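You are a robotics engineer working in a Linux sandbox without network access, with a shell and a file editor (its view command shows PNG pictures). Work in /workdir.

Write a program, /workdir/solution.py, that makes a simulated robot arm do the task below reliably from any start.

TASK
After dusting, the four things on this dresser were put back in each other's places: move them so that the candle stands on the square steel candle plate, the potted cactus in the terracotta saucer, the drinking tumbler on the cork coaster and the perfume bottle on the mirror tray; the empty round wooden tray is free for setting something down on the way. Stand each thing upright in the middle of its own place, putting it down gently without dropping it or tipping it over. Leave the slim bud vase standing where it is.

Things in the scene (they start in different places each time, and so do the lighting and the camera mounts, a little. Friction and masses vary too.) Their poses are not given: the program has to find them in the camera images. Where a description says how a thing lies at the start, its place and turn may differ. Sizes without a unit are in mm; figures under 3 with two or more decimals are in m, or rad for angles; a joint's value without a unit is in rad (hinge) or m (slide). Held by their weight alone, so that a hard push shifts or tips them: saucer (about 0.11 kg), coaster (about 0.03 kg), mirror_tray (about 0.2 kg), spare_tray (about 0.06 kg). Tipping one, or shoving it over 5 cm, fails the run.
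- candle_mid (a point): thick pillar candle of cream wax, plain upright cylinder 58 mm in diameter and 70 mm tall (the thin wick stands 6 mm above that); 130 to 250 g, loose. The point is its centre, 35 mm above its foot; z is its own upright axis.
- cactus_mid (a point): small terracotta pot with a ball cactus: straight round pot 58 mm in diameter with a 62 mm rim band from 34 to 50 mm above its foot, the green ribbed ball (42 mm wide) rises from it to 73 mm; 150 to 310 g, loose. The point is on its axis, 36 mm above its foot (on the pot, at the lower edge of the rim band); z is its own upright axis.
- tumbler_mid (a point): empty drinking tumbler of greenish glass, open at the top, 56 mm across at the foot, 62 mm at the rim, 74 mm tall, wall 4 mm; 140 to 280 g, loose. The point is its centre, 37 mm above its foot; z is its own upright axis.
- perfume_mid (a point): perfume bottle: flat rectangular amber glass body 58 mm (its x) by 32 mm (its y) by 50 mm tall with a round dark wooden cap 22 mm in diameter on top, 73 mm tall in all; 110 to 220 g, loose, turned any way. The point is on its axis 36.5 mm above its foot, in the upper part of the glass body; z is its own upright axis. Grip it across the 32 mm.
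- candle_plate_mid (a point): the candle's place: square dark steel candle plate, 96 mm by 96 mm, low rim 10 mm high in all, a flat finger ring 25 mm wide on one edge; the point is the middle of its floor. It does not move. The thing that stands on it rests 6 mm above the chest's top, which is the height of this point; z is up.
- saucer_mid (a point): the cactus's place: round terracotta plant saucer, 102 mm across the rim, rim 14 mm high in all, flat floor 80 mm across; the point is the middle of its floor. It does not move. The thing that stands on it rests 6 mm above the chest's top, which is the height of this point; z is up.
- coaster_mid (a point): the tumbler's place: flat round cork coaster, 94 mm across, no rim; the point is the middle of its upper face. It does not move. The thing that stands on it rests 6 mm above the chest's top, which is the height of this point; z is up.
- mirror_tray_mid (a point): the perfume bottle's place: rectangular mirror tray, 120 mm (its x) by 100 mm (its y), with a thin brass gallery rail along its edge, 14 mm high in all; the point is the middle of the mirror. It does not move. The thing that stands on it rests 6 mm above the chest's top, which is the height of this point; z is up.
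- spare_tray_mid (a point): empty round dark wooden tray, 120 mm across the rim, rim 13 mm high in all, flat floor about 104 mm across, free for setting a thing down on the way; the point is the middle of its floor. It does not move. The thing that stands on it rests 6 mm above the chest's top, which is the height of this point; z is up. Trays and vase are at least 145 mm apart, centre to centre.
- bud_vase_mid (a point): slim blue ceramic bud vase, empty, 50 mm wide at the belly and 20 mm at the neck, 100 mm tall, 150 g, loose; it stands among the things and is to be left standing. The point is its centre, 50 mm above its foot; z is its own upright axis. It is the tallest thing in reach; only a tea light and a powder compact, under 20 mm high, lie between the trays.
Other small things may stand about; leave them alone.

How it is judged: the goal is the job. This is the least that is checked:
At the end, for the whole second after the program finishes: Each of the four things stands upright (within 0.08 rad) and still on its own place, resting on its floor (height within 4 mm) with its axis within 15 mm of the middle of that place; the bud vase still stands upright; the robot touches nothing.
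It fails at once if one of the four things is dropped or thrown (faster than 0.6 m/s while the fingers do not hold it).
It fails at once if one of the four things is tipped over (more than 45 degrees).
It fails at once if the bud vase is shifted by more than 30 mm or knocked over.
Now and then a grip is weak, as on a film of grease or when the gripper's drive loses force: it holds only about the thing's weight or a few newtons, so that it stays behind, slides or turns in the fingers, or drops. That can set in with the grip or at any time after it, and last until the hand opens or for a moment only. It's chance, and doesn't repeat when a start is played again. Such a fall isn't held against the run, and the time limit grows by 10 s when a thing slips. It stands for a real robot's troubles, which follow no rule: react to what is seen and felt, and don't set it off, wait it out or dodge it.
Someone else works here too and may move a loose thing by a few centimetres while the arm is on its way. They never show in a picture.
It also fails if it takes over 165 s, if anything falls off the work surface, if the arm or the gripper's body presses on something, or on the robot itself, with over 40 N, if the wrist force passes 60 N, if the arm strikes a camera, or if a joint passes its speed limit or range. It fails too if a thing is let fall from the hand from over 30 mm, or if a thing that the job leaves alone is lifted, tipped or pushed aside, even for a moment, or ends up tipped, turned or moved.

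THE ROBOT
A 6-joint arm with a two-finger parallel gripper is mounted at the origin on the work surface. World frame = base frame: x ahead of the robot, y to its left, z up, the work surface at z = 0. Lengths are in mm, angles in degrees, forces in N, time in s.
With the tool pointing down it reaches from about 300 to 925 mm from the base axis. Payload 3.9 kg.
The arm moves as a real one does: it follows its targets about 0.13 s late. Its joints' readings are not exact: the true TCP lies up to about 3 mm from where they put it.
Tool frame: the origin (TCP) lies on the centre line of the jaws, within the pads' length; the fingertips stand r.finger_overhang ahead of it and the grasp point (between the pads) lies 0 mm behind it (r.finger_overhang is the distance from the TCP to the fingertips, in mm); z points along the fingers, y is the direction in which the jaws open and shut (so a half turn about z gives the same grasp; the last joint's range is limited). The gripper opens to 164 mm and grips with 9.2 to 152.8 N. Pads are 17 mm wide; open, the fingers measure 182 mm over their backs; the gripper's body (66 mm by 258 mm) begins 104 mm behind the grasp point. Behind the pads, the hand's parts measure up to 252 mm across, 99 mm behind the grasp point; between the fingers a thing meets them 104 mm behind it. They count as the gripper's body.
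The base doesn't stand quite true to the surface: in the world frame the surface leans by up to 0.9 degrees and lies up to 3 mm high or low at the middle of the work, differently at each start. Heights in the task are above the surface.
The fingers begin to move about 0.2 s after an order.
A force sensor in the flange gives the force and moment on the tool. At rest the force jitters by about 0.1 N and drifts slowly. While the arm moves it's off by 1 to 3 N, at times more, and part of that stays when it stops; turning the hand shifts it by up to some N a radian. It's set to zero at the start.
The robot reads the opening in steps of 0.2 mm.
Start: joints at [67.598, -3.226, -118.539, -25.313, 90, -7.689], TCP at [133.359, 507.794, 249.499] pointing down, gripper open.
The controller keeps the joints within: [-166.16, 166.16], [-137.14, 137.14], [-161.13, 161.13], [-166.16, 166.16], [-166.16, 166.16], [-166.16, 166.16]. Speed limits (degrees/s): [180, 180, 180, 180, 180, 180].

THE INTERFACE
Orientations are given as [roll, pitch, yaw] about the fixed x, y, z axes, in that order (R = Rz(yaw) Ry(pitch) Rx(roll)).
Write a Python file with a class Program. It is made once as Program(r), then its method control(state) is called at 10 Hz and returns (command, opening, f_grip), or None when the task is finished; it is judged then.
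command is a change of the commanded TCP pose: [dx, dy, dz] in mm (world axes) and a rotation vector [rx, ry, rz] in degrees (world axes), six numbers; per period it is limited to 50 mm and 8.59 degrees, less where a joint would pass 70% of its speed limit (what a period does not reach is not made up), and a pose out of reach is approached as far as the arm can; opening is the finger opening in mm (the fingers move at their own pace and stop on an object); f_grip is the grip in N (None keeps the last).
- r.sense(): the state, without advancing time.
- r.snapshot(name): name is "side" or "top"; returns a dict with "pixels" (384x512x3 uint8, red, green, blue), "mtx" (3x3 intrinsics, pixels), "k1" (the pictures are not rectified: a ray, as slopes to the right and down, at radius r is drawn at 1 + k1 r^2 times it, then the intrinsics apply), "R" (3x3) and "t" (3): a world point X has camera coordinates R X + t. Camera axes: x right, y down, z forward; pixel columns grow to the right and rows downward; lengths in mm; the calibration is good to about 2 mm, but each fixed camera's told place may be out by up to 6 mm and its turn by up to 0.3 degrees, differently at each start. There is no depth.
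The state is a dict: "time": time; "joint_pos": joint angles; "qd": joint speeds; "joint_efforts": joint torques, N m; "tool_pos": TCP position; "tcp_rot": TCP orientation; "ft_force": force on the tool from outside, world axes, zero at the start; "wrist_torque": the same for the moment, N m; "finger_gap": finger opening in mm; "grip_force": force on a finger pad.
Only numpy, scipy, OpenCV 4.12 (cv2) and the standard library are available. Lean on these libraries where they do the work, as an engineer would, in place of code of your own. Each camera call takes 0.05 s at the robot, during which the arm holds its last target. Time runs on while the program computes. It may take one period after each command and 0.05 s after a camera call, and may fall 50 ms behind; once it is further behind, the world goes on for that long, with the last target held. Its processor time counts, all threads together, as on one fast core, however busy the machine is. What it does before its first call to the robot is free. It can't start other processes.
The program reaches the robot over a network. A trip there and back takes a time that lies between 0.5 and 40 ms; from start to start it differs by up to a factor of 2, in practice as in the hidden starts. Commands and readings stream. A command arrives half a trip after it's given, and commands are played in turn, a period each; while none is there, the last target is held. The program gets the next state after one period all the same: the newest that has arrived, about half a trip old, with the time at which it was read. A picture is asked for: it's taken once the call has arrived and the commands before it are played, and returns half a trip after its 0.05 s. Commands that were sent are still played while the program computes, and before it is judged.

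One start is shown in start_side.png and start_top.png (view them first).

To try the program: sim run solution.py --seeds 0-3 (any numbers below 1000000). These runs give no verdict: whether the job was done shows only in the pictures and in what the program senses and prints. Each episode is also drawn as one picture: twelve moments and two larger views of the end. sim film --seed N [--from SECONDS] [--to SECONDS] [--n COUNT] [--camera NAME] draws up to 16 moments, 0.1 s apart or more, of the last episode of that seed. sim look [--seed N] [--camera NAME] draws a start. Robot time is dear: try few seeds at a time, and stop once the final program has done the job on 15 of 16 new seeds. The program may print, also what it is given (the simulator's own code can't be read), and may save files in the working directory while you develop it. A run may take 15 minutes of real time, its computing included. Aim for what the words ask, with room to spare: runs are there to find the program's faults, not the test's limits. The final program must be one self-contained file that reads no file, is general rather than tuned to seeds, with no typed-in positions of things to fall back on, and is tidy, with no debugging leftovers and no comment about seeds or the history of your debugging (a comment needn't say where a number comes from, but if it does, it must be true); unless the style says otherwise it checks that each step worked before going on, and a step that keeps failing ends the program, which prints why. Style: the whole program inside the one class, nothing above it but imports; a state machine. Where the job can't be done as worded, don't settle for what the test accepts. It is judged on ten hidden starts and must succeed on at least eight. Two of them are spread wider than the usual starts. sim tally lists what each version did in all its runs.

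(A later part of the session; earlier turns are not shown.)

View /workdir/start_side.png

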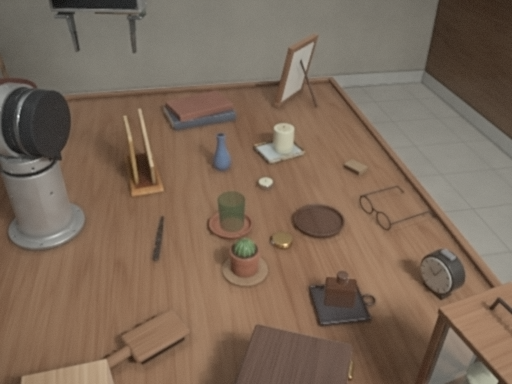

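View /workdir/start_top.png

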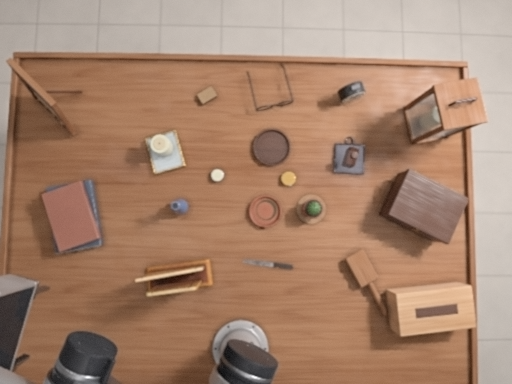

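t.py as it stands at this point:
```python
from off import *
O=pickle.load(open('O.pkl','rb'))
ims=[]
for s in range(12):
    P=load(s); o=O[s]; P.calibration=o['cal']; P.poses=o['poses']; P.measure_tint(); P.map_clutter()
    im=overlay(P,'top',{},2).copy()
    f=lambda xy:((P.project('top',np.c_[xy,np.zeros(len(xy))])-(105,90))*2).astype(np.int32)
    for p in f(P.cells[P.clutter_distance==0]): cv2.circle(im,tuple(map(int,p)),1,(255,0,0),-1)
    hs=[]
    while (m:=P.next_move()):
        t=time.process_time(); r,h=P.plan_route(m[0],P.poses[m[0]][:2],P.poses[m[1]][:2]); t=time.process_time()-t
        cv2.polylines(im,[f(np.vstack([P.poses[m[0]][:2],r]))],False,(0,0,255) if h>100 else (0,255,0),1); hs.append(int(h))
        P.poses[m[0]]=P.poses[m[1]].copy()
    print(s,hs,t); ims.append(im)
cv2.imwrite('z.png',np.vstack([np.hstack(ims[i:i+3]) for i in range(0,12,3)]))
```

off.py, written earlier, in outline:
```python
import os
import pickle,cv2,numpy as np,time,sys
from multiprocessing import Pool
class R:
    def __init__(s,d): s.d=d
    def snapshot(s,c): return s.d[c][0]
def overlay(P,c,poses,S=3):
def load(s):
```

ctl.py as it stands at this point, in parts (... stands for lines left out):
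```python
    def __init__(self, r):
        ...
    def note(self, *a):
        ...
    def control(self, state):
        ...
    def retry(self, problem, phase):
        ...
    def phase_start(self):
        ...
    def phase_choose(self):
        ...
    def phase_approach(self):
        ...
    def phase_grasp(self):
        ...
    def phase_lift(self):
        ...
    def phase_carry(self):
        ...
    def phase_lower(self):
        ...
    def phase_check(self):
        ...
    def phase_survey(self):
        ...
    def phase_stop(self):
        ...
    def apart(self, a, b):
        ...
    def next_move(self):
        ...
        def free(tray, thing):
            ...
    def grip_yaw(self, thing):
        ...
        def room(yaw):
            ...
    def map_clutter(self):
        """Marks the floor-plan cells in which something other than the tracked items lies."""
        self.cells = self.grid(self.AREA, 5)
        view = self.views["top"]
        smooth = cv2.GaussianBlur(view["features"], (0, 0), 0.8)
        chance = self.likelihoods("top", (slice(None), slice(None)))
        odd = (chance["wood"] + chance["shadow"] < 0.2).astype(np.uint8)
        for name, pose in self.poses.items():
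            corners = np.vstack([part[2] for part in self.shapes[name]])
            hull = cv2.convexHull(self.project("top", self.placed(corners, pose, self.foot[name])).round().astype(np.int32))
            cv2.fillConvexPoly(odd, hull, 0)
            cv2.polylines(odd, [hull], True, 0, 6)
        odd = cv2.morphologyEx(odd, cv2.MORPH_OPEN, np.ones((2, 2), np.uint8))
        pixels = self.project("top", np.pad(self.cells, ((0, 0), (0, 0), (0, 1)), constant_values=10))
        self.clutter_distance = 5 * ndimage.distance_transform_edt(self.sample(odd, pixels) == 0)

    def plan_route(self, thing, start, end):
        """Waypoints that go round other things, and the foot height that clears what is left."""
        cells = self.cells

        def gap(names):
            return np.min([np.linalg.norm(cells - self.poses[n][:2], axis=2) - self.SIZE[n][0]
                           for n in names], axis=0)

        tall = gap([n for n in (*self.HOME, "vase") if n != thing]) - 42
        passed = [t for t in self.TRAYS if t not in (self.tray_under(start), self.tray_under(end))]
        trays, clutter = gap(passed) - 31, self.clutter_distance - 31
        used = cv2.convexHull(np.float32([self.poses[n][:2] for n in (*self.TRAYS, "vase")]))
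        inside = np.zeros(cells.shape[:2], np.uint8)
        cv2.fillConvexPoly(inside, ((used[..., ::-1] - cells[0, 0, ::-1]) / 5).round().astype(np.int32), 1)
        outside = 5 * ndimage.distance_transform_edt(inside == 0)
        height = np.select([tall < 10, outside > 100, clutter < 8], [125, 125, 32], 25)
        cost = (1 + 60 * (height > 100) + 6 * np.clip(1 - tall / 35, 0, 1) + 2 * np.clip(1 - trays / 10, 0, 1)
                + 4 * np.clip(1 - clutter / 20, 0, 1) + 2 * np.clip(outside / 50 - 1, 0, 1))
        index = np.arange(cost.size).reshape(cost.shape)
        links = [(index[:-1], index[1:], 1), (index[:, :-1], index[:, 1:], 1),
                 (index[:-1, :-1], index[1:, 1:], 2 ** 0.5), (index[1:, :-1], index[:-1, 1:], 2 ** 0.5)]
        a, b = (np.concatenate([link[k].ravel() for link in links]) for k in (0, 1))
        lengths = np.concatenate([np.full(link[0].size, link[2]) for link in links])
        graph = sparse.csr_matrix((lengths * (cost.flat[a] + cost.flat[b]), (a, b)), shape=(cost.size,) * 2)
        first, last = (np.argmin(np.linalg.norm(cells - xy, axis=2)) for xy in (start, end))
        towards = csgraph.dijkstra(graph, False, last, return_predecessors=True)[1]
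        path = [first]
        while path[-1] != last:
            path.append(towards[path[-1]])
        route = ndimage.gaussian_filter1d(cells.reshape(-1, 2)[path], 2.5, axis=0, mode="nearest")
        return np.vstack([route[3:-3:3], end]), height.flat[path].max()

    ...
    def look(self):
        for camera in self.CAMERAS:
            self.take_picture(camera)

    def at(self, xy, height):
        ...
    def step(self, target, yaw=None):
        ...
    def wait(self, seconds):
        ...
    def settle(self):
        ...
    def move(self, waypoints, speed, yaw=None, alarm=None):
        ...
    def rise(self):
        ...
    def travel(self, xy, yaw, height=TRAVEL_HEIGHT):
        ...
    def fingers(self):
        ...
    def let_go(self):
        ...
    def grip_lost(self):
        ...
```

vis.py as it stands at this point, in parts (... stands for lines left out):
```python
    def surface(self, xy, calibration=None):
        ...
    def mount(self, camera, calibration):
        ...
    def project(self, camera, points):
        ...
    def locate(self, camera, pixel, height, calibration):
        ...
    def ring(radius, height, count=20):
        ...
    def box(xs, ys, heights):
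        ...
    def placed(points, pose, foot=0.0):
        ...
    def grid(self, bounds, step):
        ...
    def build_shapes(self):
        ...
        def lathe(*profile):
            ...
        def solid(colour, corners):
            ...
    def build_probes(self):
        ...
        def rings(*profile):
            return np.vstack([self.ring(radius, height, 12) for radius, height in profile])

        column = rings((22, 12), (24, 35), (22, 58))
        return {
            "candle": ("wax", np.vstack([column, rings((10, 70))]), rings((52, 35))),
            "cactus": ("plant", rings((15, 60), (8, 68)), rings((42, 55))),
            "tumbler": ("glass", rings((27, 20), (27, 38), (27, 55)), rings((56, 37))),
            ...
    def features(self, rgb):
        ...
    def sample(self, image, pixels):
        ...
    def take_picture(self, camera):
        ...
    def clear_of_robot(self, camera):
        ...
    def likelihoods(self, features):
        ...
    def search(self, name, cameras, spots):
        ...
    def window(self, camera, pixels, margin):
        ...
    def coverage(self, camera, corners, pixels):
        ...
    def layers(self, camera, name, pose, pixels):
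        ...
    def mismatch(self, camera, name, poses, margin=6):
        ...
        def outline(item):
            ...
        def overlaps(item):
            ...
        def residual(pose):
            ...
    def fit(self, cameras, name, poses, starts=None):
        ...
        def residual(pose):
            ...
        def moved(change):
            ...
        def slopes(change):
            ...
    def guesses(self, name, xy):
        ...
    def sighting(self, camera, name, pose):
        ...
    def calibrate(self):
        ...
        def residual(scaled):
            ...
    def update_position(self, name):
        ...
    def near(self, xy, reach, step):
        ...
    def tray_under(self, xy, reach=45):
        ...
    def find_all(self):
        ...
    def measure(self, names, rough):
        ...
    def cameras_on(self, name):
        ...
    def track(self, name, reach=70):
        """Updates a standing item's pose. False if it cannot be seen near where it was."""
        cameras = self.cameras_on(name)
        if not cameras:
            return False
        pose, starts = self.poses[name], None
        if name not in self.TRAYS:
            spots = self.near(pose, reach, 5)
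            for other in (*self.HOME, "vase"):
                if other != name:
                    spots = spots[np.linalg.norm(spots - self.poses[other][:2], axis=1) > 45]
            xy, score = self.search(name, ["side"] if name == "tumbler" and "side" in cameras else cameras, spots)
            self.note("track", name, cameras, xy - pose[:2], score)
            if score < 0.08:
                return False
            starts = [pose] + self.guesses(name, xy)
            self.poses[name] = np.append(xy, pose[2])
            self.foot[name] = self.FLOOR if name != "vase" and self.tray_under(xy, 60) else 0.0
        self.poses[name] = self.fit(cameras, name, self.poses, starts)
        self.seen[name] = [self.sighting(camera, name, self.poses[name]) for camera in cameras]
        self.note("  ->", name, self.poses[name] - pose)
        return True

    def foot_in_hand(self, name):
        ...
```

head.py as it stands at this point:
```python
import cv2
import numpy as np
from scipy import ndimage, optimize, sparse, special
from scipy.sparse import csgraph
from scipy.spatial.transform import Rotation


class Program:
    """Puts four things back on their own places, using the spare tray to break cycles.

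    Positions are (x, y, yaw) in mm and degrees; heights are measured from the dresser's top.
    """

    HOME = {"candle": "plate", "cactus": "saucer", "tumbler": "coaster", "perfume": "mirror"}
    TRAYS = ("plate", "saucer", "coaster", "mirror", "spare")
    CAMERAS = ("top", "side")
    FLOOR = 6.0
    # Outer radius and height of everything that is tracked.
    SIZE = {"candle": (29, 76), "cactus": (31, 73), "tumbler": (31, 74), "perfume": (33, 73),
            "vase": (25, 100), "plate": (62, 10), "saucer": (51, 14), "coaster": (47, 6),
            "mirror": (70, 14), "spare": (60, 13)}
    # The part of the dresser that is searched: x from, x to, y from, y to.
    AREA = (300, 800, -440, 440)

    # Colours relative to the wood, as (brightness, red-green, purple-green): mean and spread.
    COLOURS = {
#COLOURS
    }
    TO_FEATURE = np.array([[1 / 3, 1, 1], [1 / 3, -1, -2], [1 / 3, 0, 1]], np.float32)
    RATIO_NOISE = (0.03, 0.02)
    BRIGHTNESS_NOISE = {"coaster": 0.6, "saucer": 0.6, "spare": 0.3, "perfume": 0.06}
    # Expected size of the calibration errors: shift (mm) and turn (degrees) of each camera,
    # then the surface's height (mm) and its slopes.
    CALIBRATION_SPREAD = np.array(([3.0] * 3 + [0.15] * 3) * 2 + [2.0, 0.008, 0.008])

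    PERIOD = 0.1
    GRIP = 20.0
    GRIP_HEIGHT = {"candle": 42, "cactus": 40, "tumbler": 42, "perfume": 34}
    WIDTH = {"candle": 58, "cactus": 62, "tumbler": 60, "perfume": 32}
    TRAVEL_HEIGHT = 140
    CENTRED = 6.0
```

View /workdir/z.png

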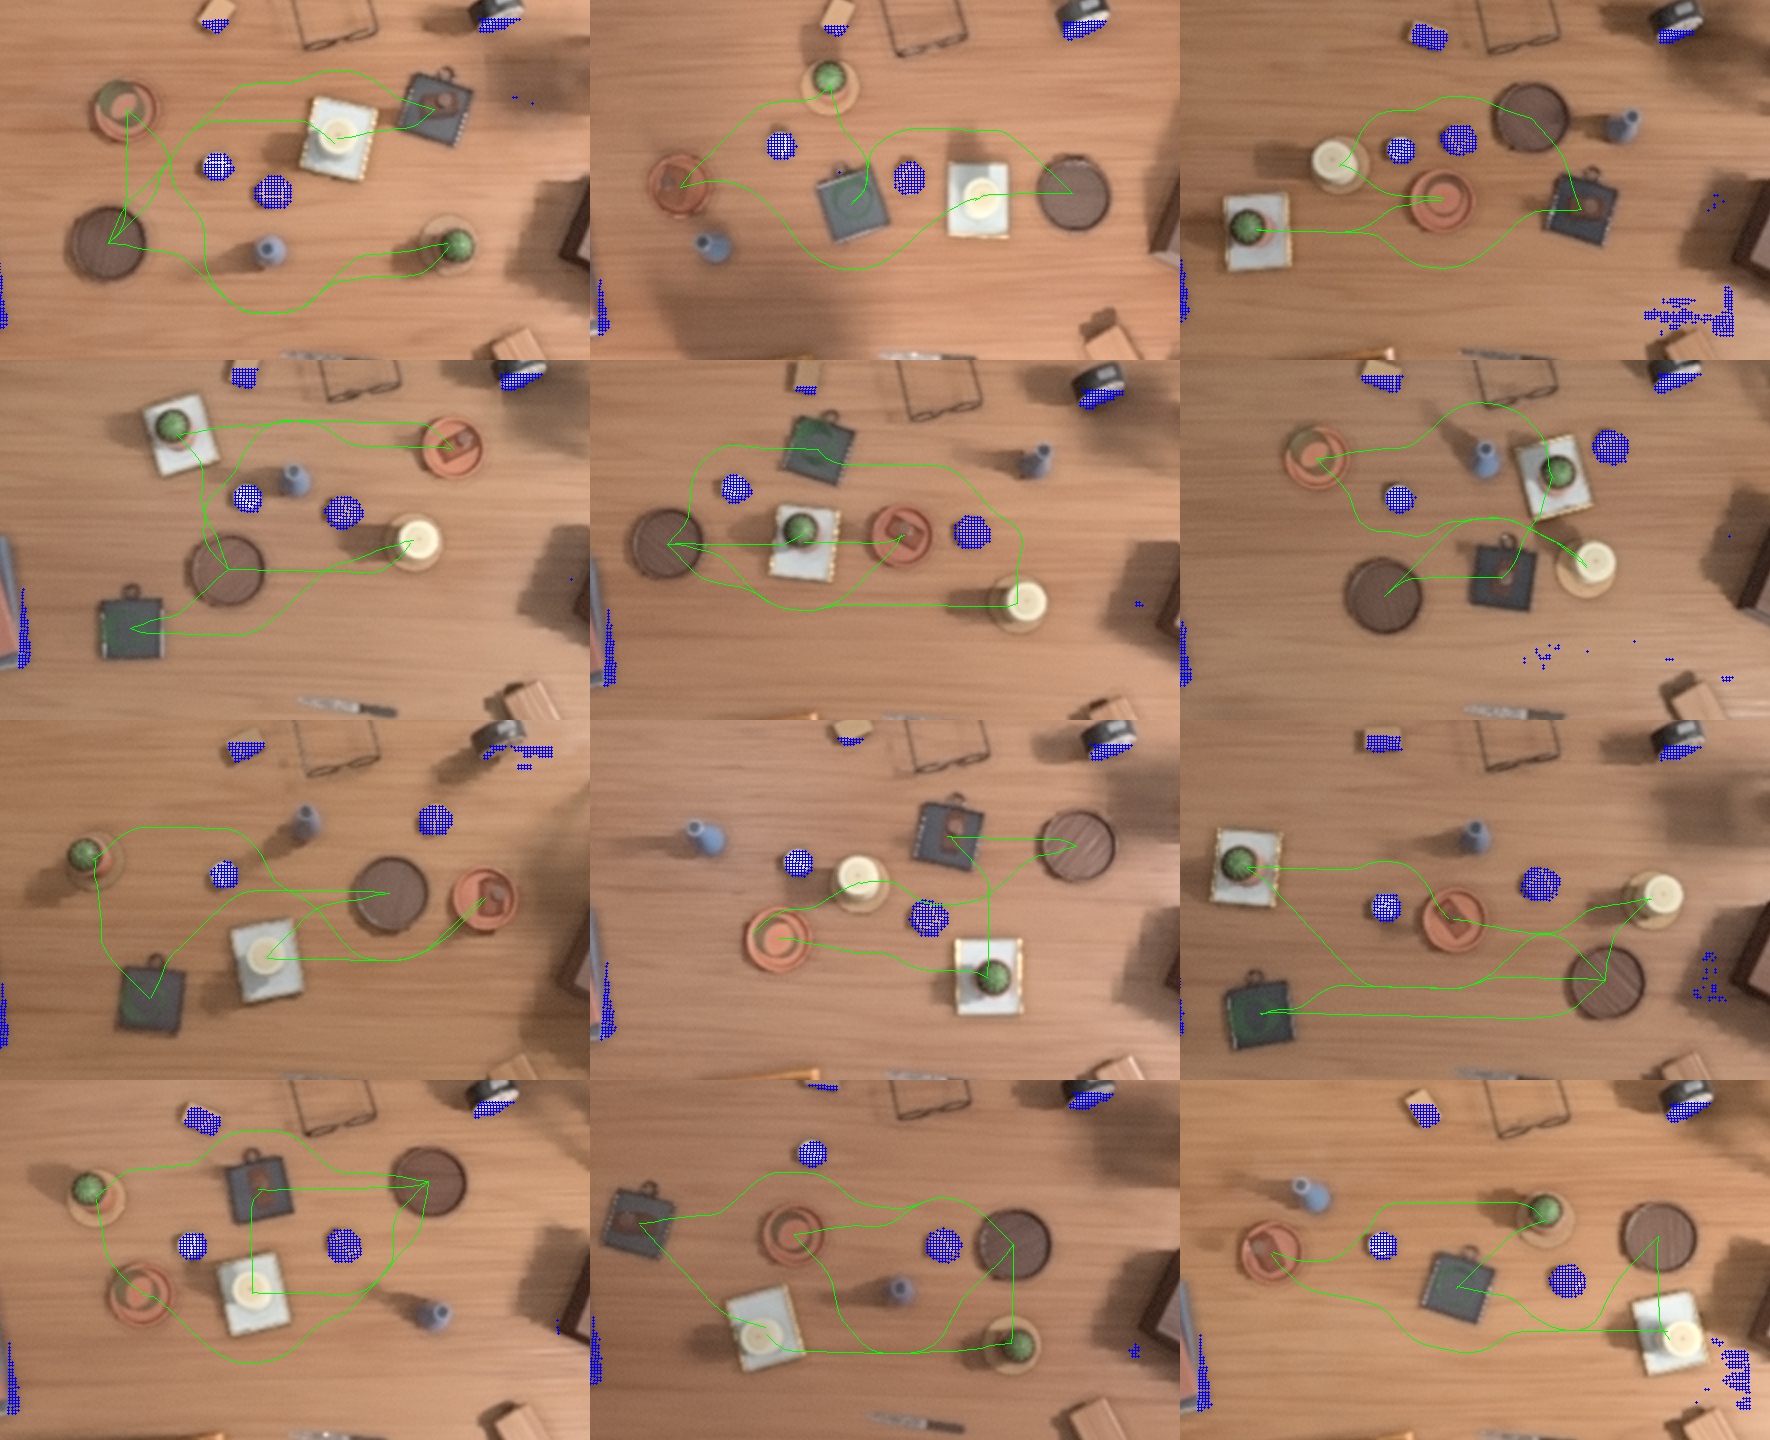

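```bash
cd /workdir; python3 - <<'E'
s=open('vis.py').read()
s=s.replace('''        score = 1
        for camera''','''        if name == "tumbler" and "side" in cameras:
            cameras = ["side"]  # from above, the glass is only a faint ring
        score = 1
        for camera''').replace('["side"] if name == "tumbler" and "side" in cameras else cameras','cameras')
s=s.replace('rings((27, 20), (27, 38), (27, 55)), rings((56, 37))','rings((22, 22), (24, 37), (24, 52)), rings((52, 37))')
open('vis.py','w').write(s)
s=open('ctl.py').read()
s=s.replace('''        view = self.views["top"]
        smooth = cv2.GaussianBlur(view["features"], (0, 0), 0.8)
''','''        brightness = np.ascontiguousarray(self.views["top"]["features"][..., 0])
''').replace('''        odd = (chance["wood"] + chance["shadow"] < 0.2).astype(np.uint8)
''','''        odd = (chance["wood"] + chance["shadow"] < 0.15).astype(np.uint8)
        odd = cv2.morphologyEx(odd, cv2.MORPH_OPEN, np.ones((3, 3), np.uint8))
        odd |= cv2.morphologyEx(brightness, cv2.MORPH_BLACKHAT, np.ones((5, 5), np.uint8)) > 0.16
''').replace('''        odd = cv2.morphologyEx(odd, cv2.MORPH_OPEN, np.ones((2, 2), np.uint8))
''','').replace("0, 6)","0, 8)")
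s=s.replace('''height = np.select([tall < 10, outside > 100, clutter < 8], [125, 125, 32], 25)''','''unknown = (outside > 100) | (outside > 25) & (clutter < 10)
        height = np.select([tall < 10, unknown, clutter < 8], [125, 125, 32], 25)''')
open('ctl.py','w').write(s)
E
sed -i 's/AREA = (300, 800, -440, 440)/AREA = (280, 840, -460, 460)/' head.py
python3 off.py | cut -c1-170|awk 'NR>57|| NR%1==0' | cut -c1-8,9-60,77-; python3 t.py; python3 - <<'E'
from off import *
P=load(11); ims=[cv2.resize(P.views[c]['pixels'][...,::-1],None,fx=2,fy=2) for c in P.CAMERAS]
cv2.imwrite('z2.png',np.hstack(ims))
E
```

View /workdir/z.png

View /workdir/z2.png

```text
['candle', 'cactus', 'tumbler', 'vase', 'mirror', 'spare', ', 'perfume', 'coaster']
0 4.9s [1.1 1.5 3.8 1.  0.4 0.4 1.7 1.2 1.  4.2] [ 0.4  0.1 61 65 59 54 44 34 42] [40 15 96 46 22 43 37 30 52  0]
1 3.9s [1.6 1.1 1.3 2.5 1.4 2.8 0.4 0.5 2.2 5. ] [-2.1 -1.2 53 83 67 20 21 44 22] [49 28 73 35 22 31 81 86 47  0]
2 3.6s [1.4 0.5 2.8 1.5 0.4 1.4 4.7 2.4 1.1 4.1] [-3.2 -0.2 64 68 64 59 75 54 34] [33  3 34 47 25 33 33 19  0  0]
3 4.1s [ 2.   1.5 24.6  0.4  0.3  2.5  3.4  2.6  1.8  1. ] [[66 84 52 69 72 67 37 54 38 37] [29 16 98 44 23 37 47 28 58  0]
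4 6.2s [1.3 2.6 0.7 1.1 2.1 2.  2.  0.8 1.1 0.7] [-1.6  0.5 56 61 55 46 48 46 45] [28 30 71 50 35 40 50 28  0  0]
5 3.8s [0.8 0.6 3.7 1.1 0.4 1.5 0.4 0.2 1.2 1.1] [-2.3 -0.4 77 82 74 44 64 52 28] [37 13 83 41 28 28 48 19  0  0]
6 3.9s [1.1 1.  1.6 1.2 1.6 1.6 1.2 0.4 2.7 1.7] [-1.6  1.2 48 76 76 35 50 43 19] [28 16 99 57 23 28 37 55  5 25]
7 3.8s [0.9 1.1 0.3 1.1 0.5 1.  2.  1.1 3.2 2. ] [ 0.1 -0.8 72 74 70 45 70 42 34] [48 19 96 43 21 32 41 17  0  0]
8 5.1s [0.5 1.5 1.5 0.3 2.5 0.5 1.3 1.1 7.9 0.8] [-4.3  0.4 61 59 68 37 46 38 17] [25 22 95 49 26 38 61 36 39  0]
9 4.5s [0.3 1.8 0.8 1.3 0.4 0.7 1.6 2.9 0.2 3.3] [-5.4  0.6 59 78 44 30 41 45 23] [37  6 42 42 21 66 69 68  0  0]
10 4.2s [0.4 2.2 2.6 0.9 1.  2.6 1.3 1.1 0.9 3.4] [-0.2 -0.1 43 64 68 36 72 29 54] [53  0 28 46 27 41 51 20  0  0]
11 5.3s [1.3 1.8 0.8 0.5 2.1 0.8 1.4 0.2 0.8 1.3] [-9.   0.5 70 72 76 64 42 46 36] [25 14 85 37 21 28 32 32  0  0]
12 5.2s [ 0.5  1.4  0.4  0.8  0.5  2.9  3.5 10.5  4.1  4.4]  [53 80 37 65 74 66 47 63 47 16] [53 20 74 47 25 34 36 20  0  0]
13 4.8s [1.3 1.  1.1 0.7 0.2 2.7 0.6 0.1 1.1 2.8] [ 0.4 -0.2 64 71 47 46 45 37 41] [33  9 84 46 24 56 46 32  0  0]
14 3.9s [0.3 0.8 1.  0.4 0.6 2.7 1.2 0.2 1.9 5.1] [ 1.9 -0.4 66 90 65 40 38 51 28] [31 12 69 43 21 35 50 37 53  0]
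15 3.8s [4.5 0.7 0.9 0.4 0.8 1.1 0.7 0.6 0.6 2.7] [-5.8 -0.4 71 59 69 41 50 43 44] [37 10 81 35 30 38 56 30  0  0]
16 4.8s [1.2 1.5 1.2 1.4 1.4 1.4 0.8 0.2 0.7 0.4] [-0.6 -1.1 58 77 34 65 41 48 52] [27 32 71 44 22 45 29 28  0  0]
17 5.0s [2.1 1.6 0.4 0.9 0.5 0.7 0.5 0.6 0.8 9.7] [-7.1 -0.3 63 79 78 45 29 46 27] [35 21 68 44 21 28 40 41  0  0]
18 3.8s [6.7 0.4 1.4 1.4 0.6 0.1 0.6 1.4 0.9 3.6] [-7.1 -0.  69 66 65 67 27 37 31] [35 15 76 43 27 30 27 48 64  0]
19 3.9s [0.5 0.8 5.2 1.1 0.5 1.2 2.4 5.6 3.3 3.4] [-3.9 -0.3 68 83 58 58 75 43 27] [33  8 31 30 21 33 38 17  0  0]
20 5.2s [1.7 2.9 0.6 0.9 1.7 2.3 0.7 1.1 5.4 0.5] [-6.  -0.8 49 75 71 39 39 54 25] [61 15 78 57 22 37 38 39  0  0]
21 6.0s [0.4 3.6 5.1 0.5 0.1 1.1 1.2 1.3 1.9 0.2] [2.1 1.  0 66 53 25 74 42 23] [34 13 30 36 24 54 87 21  0  0]
22 6.1s [1.5 2.4 2.1 0.8 1.4 3.6 1.7 0.4 1.6 0.3] [-8.4 -0.8 67 62 52 34 61 16 39] [34  2 37 45 19 46 47 18 16  0]
23 5.8s [1.7 1.3 0.5 0.2 0.9 1.3 1.  0.1 0.2 0.3] [-0.1 -0.5 62 68 75 43 45 45 15] [28 21 75 46 22 28 43 28  0 72]
24 3.9s [1.3 1.2 6.1 1.  0.3 0.5 0.9 0.8 1.7 4.7] [ 1.5 -0.3 66 70 27 44 52 58 30] [32 19 82 40 22 56 49 24  0  0]
25 3.5s [1.1 0.9 2.7 1.  1.5 0.4 1.2 0.6 1.  1.9] [ 2.  -1.1 65 85 70 70 40 41 33] [27 18 42 43 21 33 27 33  0  0]
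26 3.9s [1.9 1.2 1.2 0.4 1.7 0.8 2.  0.2 0.7 1.2] [ 0.4 -0.4 56 75 76 65 52 47 22] [27  8 32 47 22 38 28 40  0  0]
27 3.8s [2.2 4.7 0.7 1.9 0.7 1.2 1.  1.4 2.8 2.1] [ 0.7  0.8 59 81 47 36 48 35 45] [42 21 76 47 20 42 47 32  0  0]
28 3.9s [1.7 2.6 3.4 1.  1.2 1.2 0.8 1.5 1.3 1.8] [ 0.3  0.6 64 53 78 56 72 43 26] [36 14 53 38 32 28 36 19  0  0]
29 3.6s [0.7 0.4 2.  0.4 0.3 1.  2.6 2.1 2.2 1. ] [1.7 0.  0 76 81 60 60 25 23] [34  2 56 39 23 32 36 25  0  0]
30 4.3s [0.1 1.8 1.9 0.4 0.9 2.2 1.4 0.9 1.1 2.1] [ 0.6 -0.3 65 86 23 60 63 31 32] [35  2 37 31 21 60 28 24  0  0]
31 4.0s [1.4 1.  1.2 1.6 0.3 2.3 1.8 4.2 0.8 0.9] [-2.1 -1.1 63 65 64 48 20 39 29] [38 18 69 51 22 41 39 68 87  0]
32 4.1s [0.7 3.4 1.9 1.1 0.6 1.6 0.6 1.7 0.8 3. ] [ 3.3 -0.9 64 74 51 69 42 49 47] [49 11 71 37 18 39 27 36  0  0]
33 4.5s [1.9 3.2 5.9 0.4 1.3 2.6 0.1 2.8 2.1 1. ] [-3.8  0.7 65 90 72 48 57 32 31] [37  2 18 36 19 38 47 18  0  0]
34 4.5s [0.4 1.5 5.4 1.2 0.8 1.1 2.  3.2 0.7 2.3] [ 0.  -0.3 49 75 64 25 79 24 25] [37  2 26 47 22 67 47 22 57  0]
35 4.6s [1.1 0.4 2.  0.7 1.3 1.5 1.2 1.5 3.4 2.7] [ 0.7 -0.4 64 65 66 38 54 35 32] [30 13 53 36 23 40 55 23  0  0]
36 4.7s [0.8 1.9 0.7 0.7 0.4 1.3 2.6 0.3 3.6 3.3] [-1.5  0.1 55 73 41 60 43 53 28] [36 14 86 60 21 61 32 33 41  0]
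37 4.5s [1.3 0.7 0.9 0.2 1.  1.6 2.4 1.3 2.2 3.3] [-0.  -2.3 65 78 69 41 54 49 30] [40 18 84 41 22 28 41 26 45  0]
38 3.9s [0.3 4.1 0.8 0.9 2.3 2.8 0.6 1.4 0.8 2.2] [-2.3 -1.  72 73 69 65 45 38 57] [34 13 86 37 23 31 24 34 66  0]
39 5.1s [0.8 1.5 5.8 0.5 1.5 0.8 3.1 1.1 1.5 4.5] [-1.7 -0.2 65 77 38 41 69 34 32] [34  5 58 41 22 53 50 22  0  0]
40 5.9s [2.3 3.  2.5 0.8 0.5 5.1 0.4 1.7 3.5 1.1] [4.6 0.5 0 44 44 31 40 41 21] [84 21 87 57 26 43 40 33  0  0]
41 5.7s [0.6 4.8 7.5 0.9 0.9 4.  2.8 5.5 2.  1. ] [-3.  -0.3 68 69 62 47 83 29 46] [68  1 25 39 20 46 28 18  0  0]
42 5.1s [1.1 1.7 4.3 0.7 1.3 1.  0.5 4.2 0.4 1.8] [ 0.7 -0.4 70 71 47 41 78 36 40] [34 22 59 44 23 49 35 18  0  0]
43 4.6s [0.7 1.4 2.  2.1 1.1 3.2 0.8 1.5 1.7 1.2] [ 5.8 -1.4 55 65 47 26 50 55 45] [48 11 96 42 20 55 77 32  1 12]
44 4.8s [1.1 0.8 1.7 0.6 1.3 1.3 0.8 0.5 0.4 1.5] [-1.3 -0.1 63 79 56 58 52 43 16] [36 27 44 34 20 35 32 49 52  0]
45 4.5s [2.4 1.6 0.4 0.6 1.  1.3 1.  1.4 1.4 1.2] [-7.1 -2.9 64 76 60 58 31 48 29] [36 12 98 49 18 35 27 35 39  0]
46 4.4s [1.4 1.1 1.  0.1 2.5 0.5 1.4 0.6 1.8 2.7] [ 1.2 -1.9 61 68 75 50 55 48 37] [29 12 89 47 25 30 38 27 55  0]
47 3.7s [0.8 1.6 3.5 1.4 0.7 3.1 0.6 1.5 1.7 2.8] [1.  0.3 0 73 69 53 57 53 26] [43 20 48 41 20 31 40 37  0  0]
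48 4.8s [0.7 0.6 1.2 0.8 0.7 2.6 1.4 0.5 4.5 0.3] [ 1.6 -1.  69 70 46 58 38 50 40] [30 14 75 42 23 39 28 41  0  0]
49 4.5s [2.2 2.  1.3 0.8 0.8 0.3 0.5 7.5 1.3 2.7] [-1.9 -0.3 59 76 56 37 40 27 30] [27  0 31 40 23 43 54 27  0  0]
50 3.8s [0.5 1.5 3.7 0.9 1.7 1.9 2.3 0.7 0.8 2.5] [-0.6 -0.1 62 82 62 46 63 51 44] [35 13 67 57 23 38 54 24  0  0]
51 4.6s [1.1 1.9 3.7 0.4 0.9 4.1 1.7 4.2 2.1 4.3] [0.5 0.  0 52 52 48 57 43 46] [87 20 94 49 21 41 37 24  0  0]
52 4.4s [1.  1.9 2.8 0.7 1.1 0.8 1.1 1.3 2.9 2.5] [3.5 0.3 0 70 69 44 26 46 49] [27  8 89 54 23 31 44 43 33 15]
53 5.2s [1.  4.5 1.5 0.4 1.1 2.5 1.3 2.4 0.5 0.7] [ 2.3 -0.3 63 76 59 40 49 51 38] [38 12 99 42 26 42 45 25  0  0]
54 4.0s [2.9 1.2 1.8 1.1 0.9 7.  4.7 2.5 1.5 1.4] [-3.9 -0.6 63 73 56 49 64 11 50] [34 19 70 52 20 39 35 26  0  0]
55 4.9s [0.7 2.1 2.5 0.9 1.2 4.3 1.3 2.3 3.7 2.9] [ 4.5 -0.4 70 72 63 61 48 30 35] [35 19 48 45 21 34 26 36 70  0]
candle [-0.4 -0.2] [0.6 1.5] [ 365.1 -316.9    0. ] [713.  3
cactus [-0.1 -1.5] [0.4 1.1] [ 365.  -337.2    0. ] [699.3 3
tumbler [ 0.5 -1.3] [0.7 3.7] [ 339.  -394.9    0. ] [704.7 
vase [-0.1 -0.4] [0.5 0.7] [ 422.3 -297.8    0. ] [690.1 284
mirror [-0.3 -0. ] [0.5 1. ] [ 375.9 -336.9   -5.7] [715.  3
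spare [0.3 1.2] [0.7 1.4] [ 383.5 -352.9    0. ] [710.6 349.
plate [0.2 1.1] [0.6 1.3] [ 343.4 -392.1   -6.4] [694.5 373.
saucer [-0.2  0.7] [1.4 1.9] [ 379.1 -347.8    0. ] [696.8 3
perfume [-0.  -0.9] [0.7 1.8] [ 386.4 -329.4   -6.4] [684.2 
coaster [0.3 1.5] [1.3 1.8] [ 366.8 -319.     0. ] [697.  35
[0.4 0.3 0.3 0.4 0.5 0.5 0.4 0.3 0.5 0.5 0.4 0.6 0.3 0.7 0.71  0.1 -0.1 -0.   0.   0.  -0.1 -0.1 -0.   0.1  0.2  0.  -0.1]
0 [25, 25, 25, 25, 25, 25] 0.012368036000000027
1 [25, 25, 25, 25, 25] 0.01115012999999998
2 [25, 25, 25, 25, 25] 0.011131775000000066
3 [25, 25, 25, 25, 25, 32] 0.01081314500000019
4 [25, 32, 25, 25, 25, 25] 0.011693494999999832
5 [25, 32, 32, 32, 25] 0.011656605999999847
6 [25, 25, 25, 25, 32] 0.012068836000000083
7 [32, 25, 25, 25, 25] 0.010884463000000011
8 [25, 25, 25, 25, 25, 25] 0.01182999600000012
9 [25, 25, 25, 32, 25, 25] 0.01378537599999996
10 [25, 25, 25, 25, 25, 25] 0.010455886000000358
11 [25, 25, 32, 25, 25] 0.011579676999999844
```

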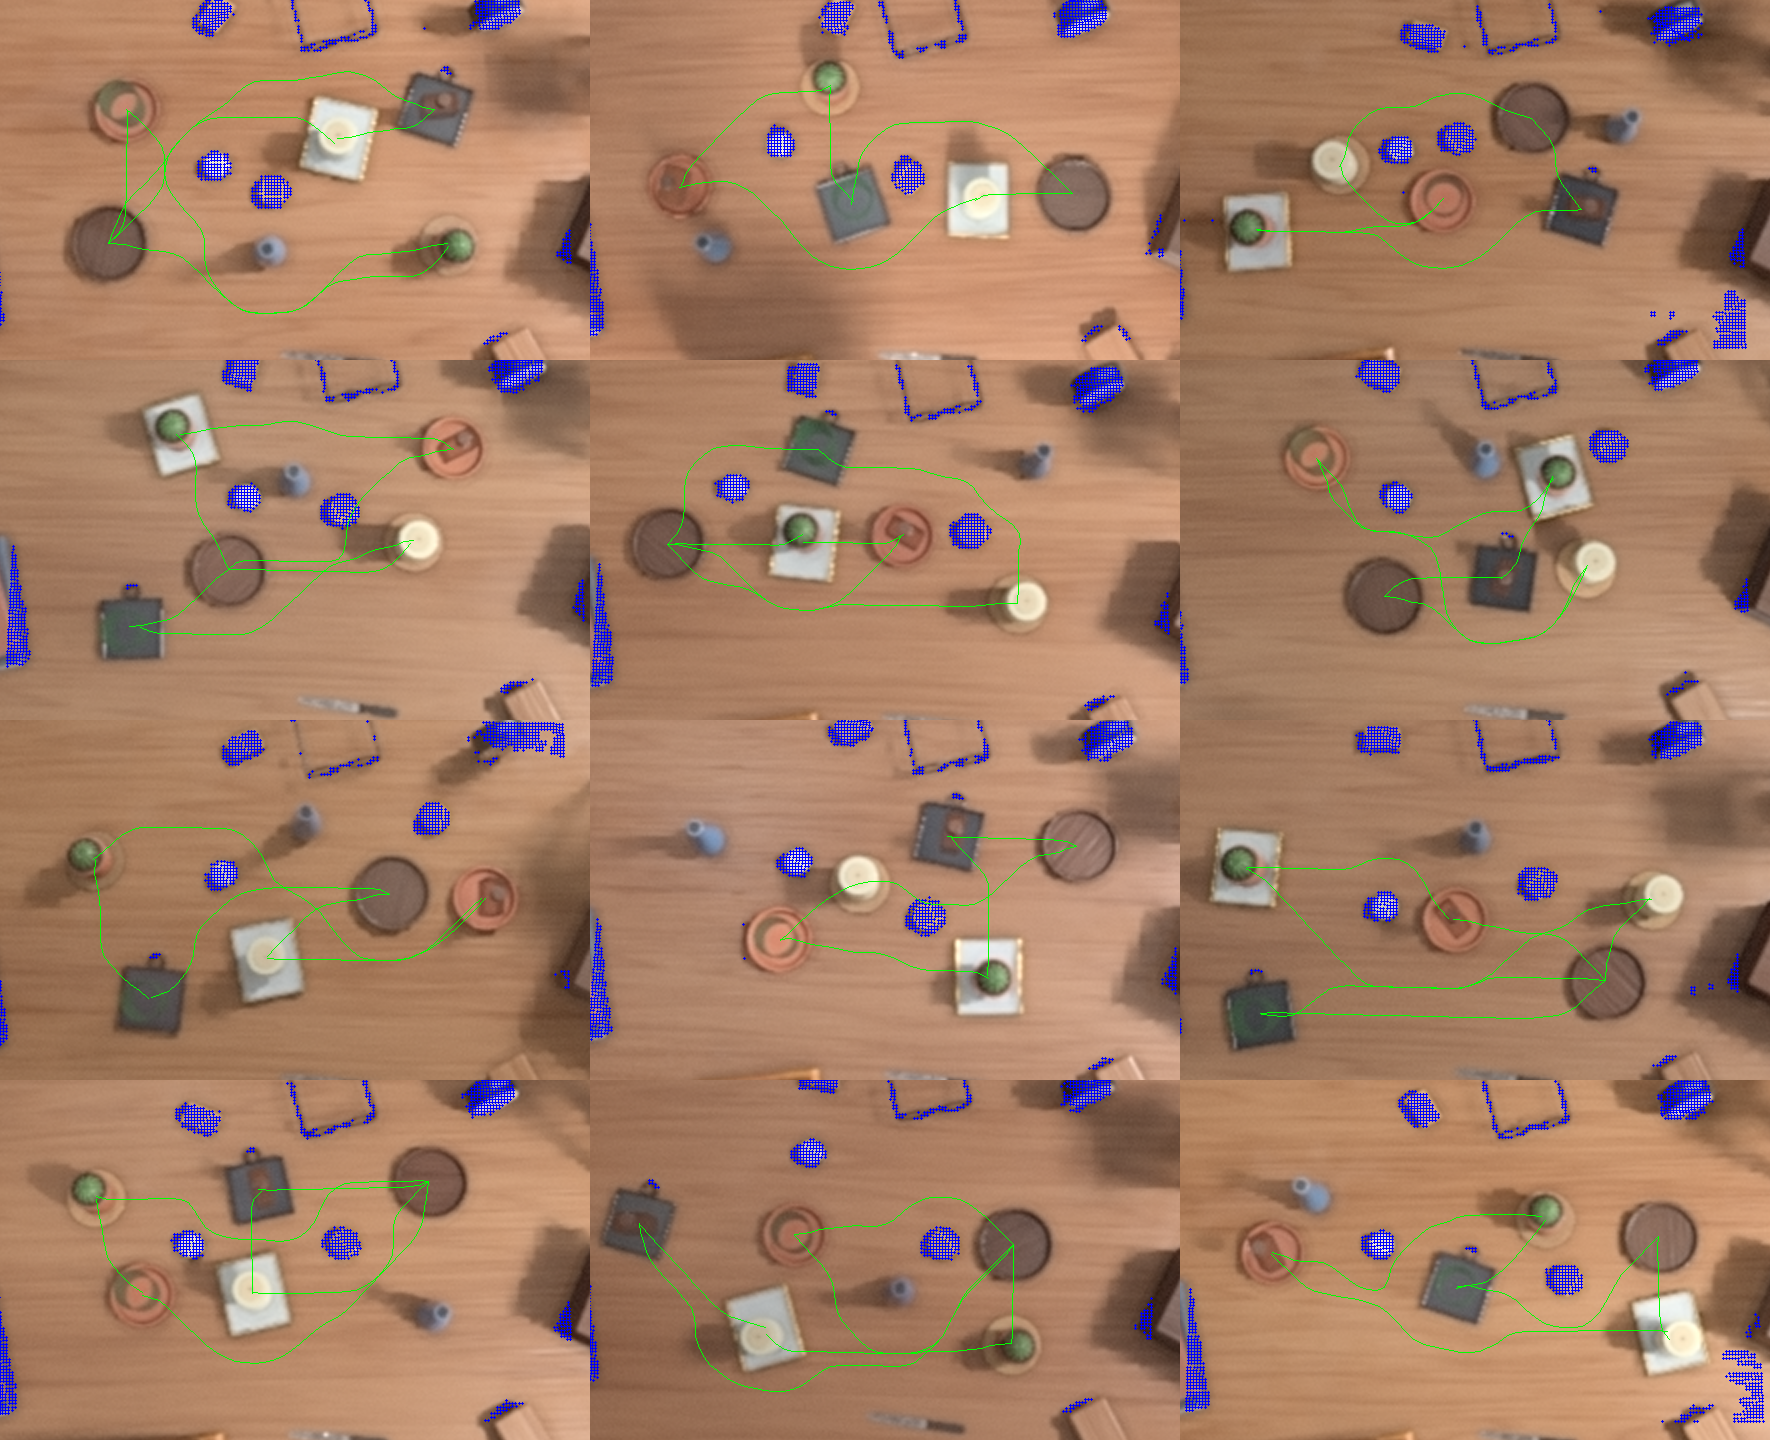

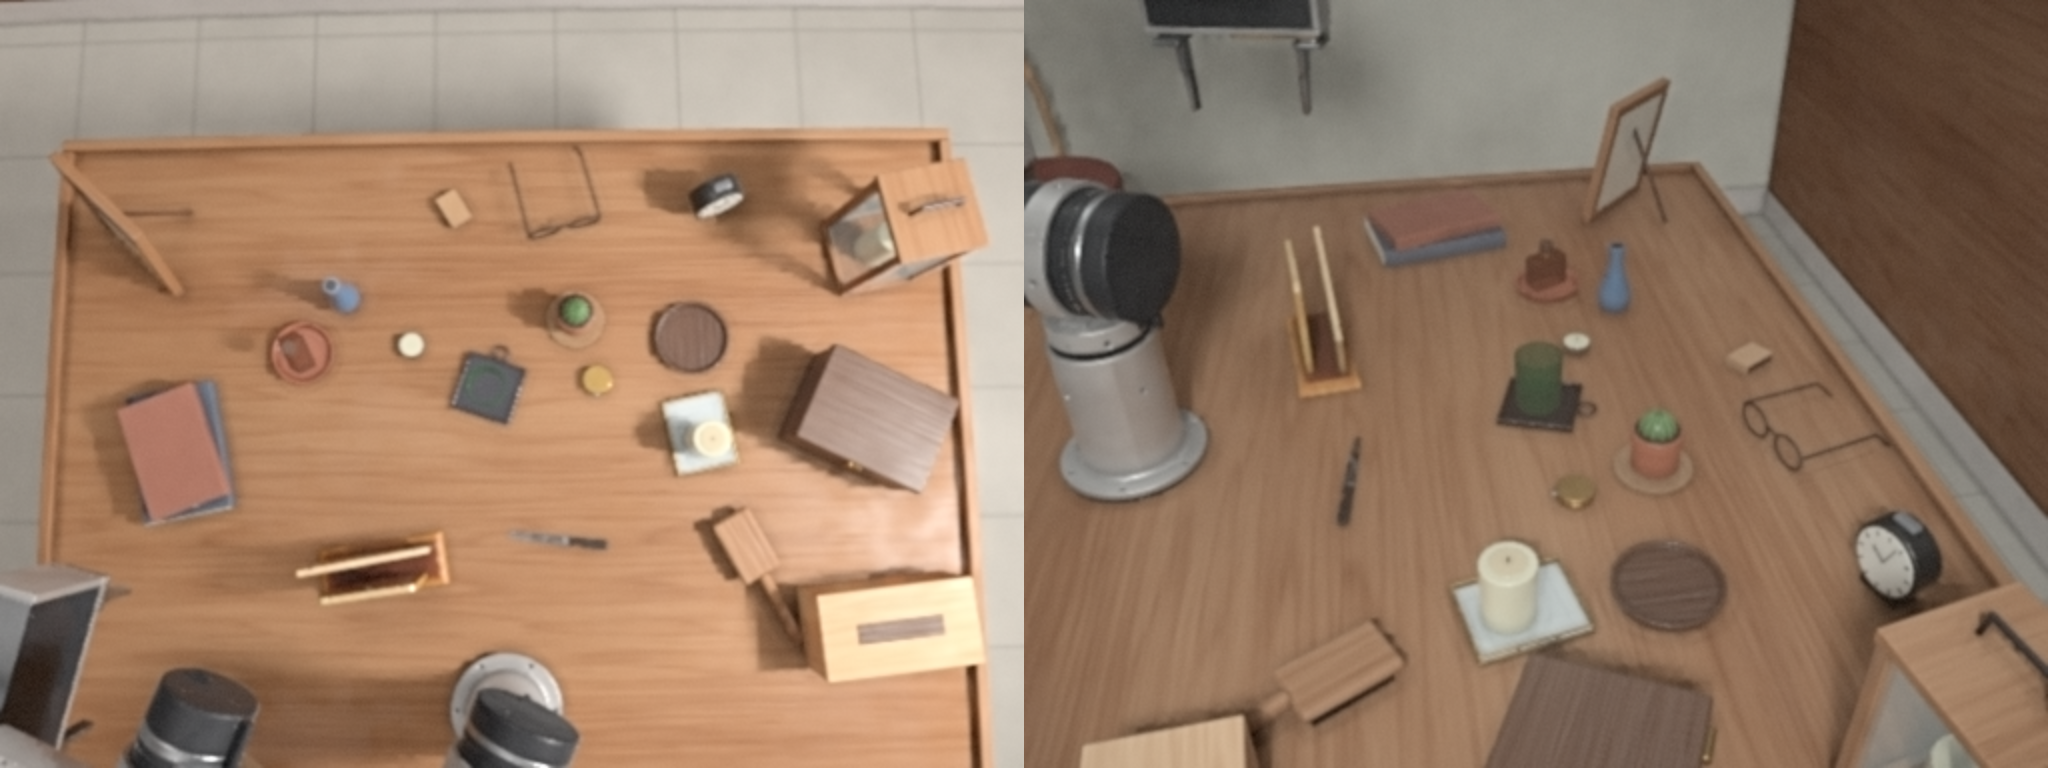

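```bash
cd /workdir; cat > t2.py <<'E'
from off import *
O=pickle.load(open('O.pkl','rb'))
P=load(11);P.calibration=O[11]['cal']
for nm,a,b in(('rack',(299,573),(1317-1024,229)),('box',(835,346),(1712-1024,688))):
  hs=np.arange(40,250,2); d=[np.linalg.norm(P.locate('top',np.array(a)/2,h,P.calibration)-P.locate('side',np.array(b)/2,h,P.calibration)) for h in hs]; h=hs[np.argmin(d)];print(nm,h,min(d),P.locate('top',np.array(a)/2,h,P.calibration))
ims=[]
for s in (0,3,6,7,53,51):
    P=load(s); o=O[s]; P.calibration=o['cal']; P.poses=o['poses']; P.measure_tint()
    row=[]
    for c,b in (('top',(105,90,400,340)),('side',(150,100,420,350))):
        ch=P.likelihoods(c,(slice(b[1],b[3]),slice(b[0],b[2])))
        row.append((np.dstack([ch['wax'],ch['glass'],ch['amber']])*255).astype('uint8'))
    ims.append(np.hstack(row))
cv2.imwrite('z.png',cv2.resize(np.vstack([np.hstack(ims[i:i+2]) for i in (0,2,4)]),None,fx=1.6,fy=1.6))
E
python3 t2.py
```

View /workdir/z.png

```text
rack 146 1.577534952129497 [222.  283.7]
box 100 6.67210451619402 [ 544.7 -498.7]
```

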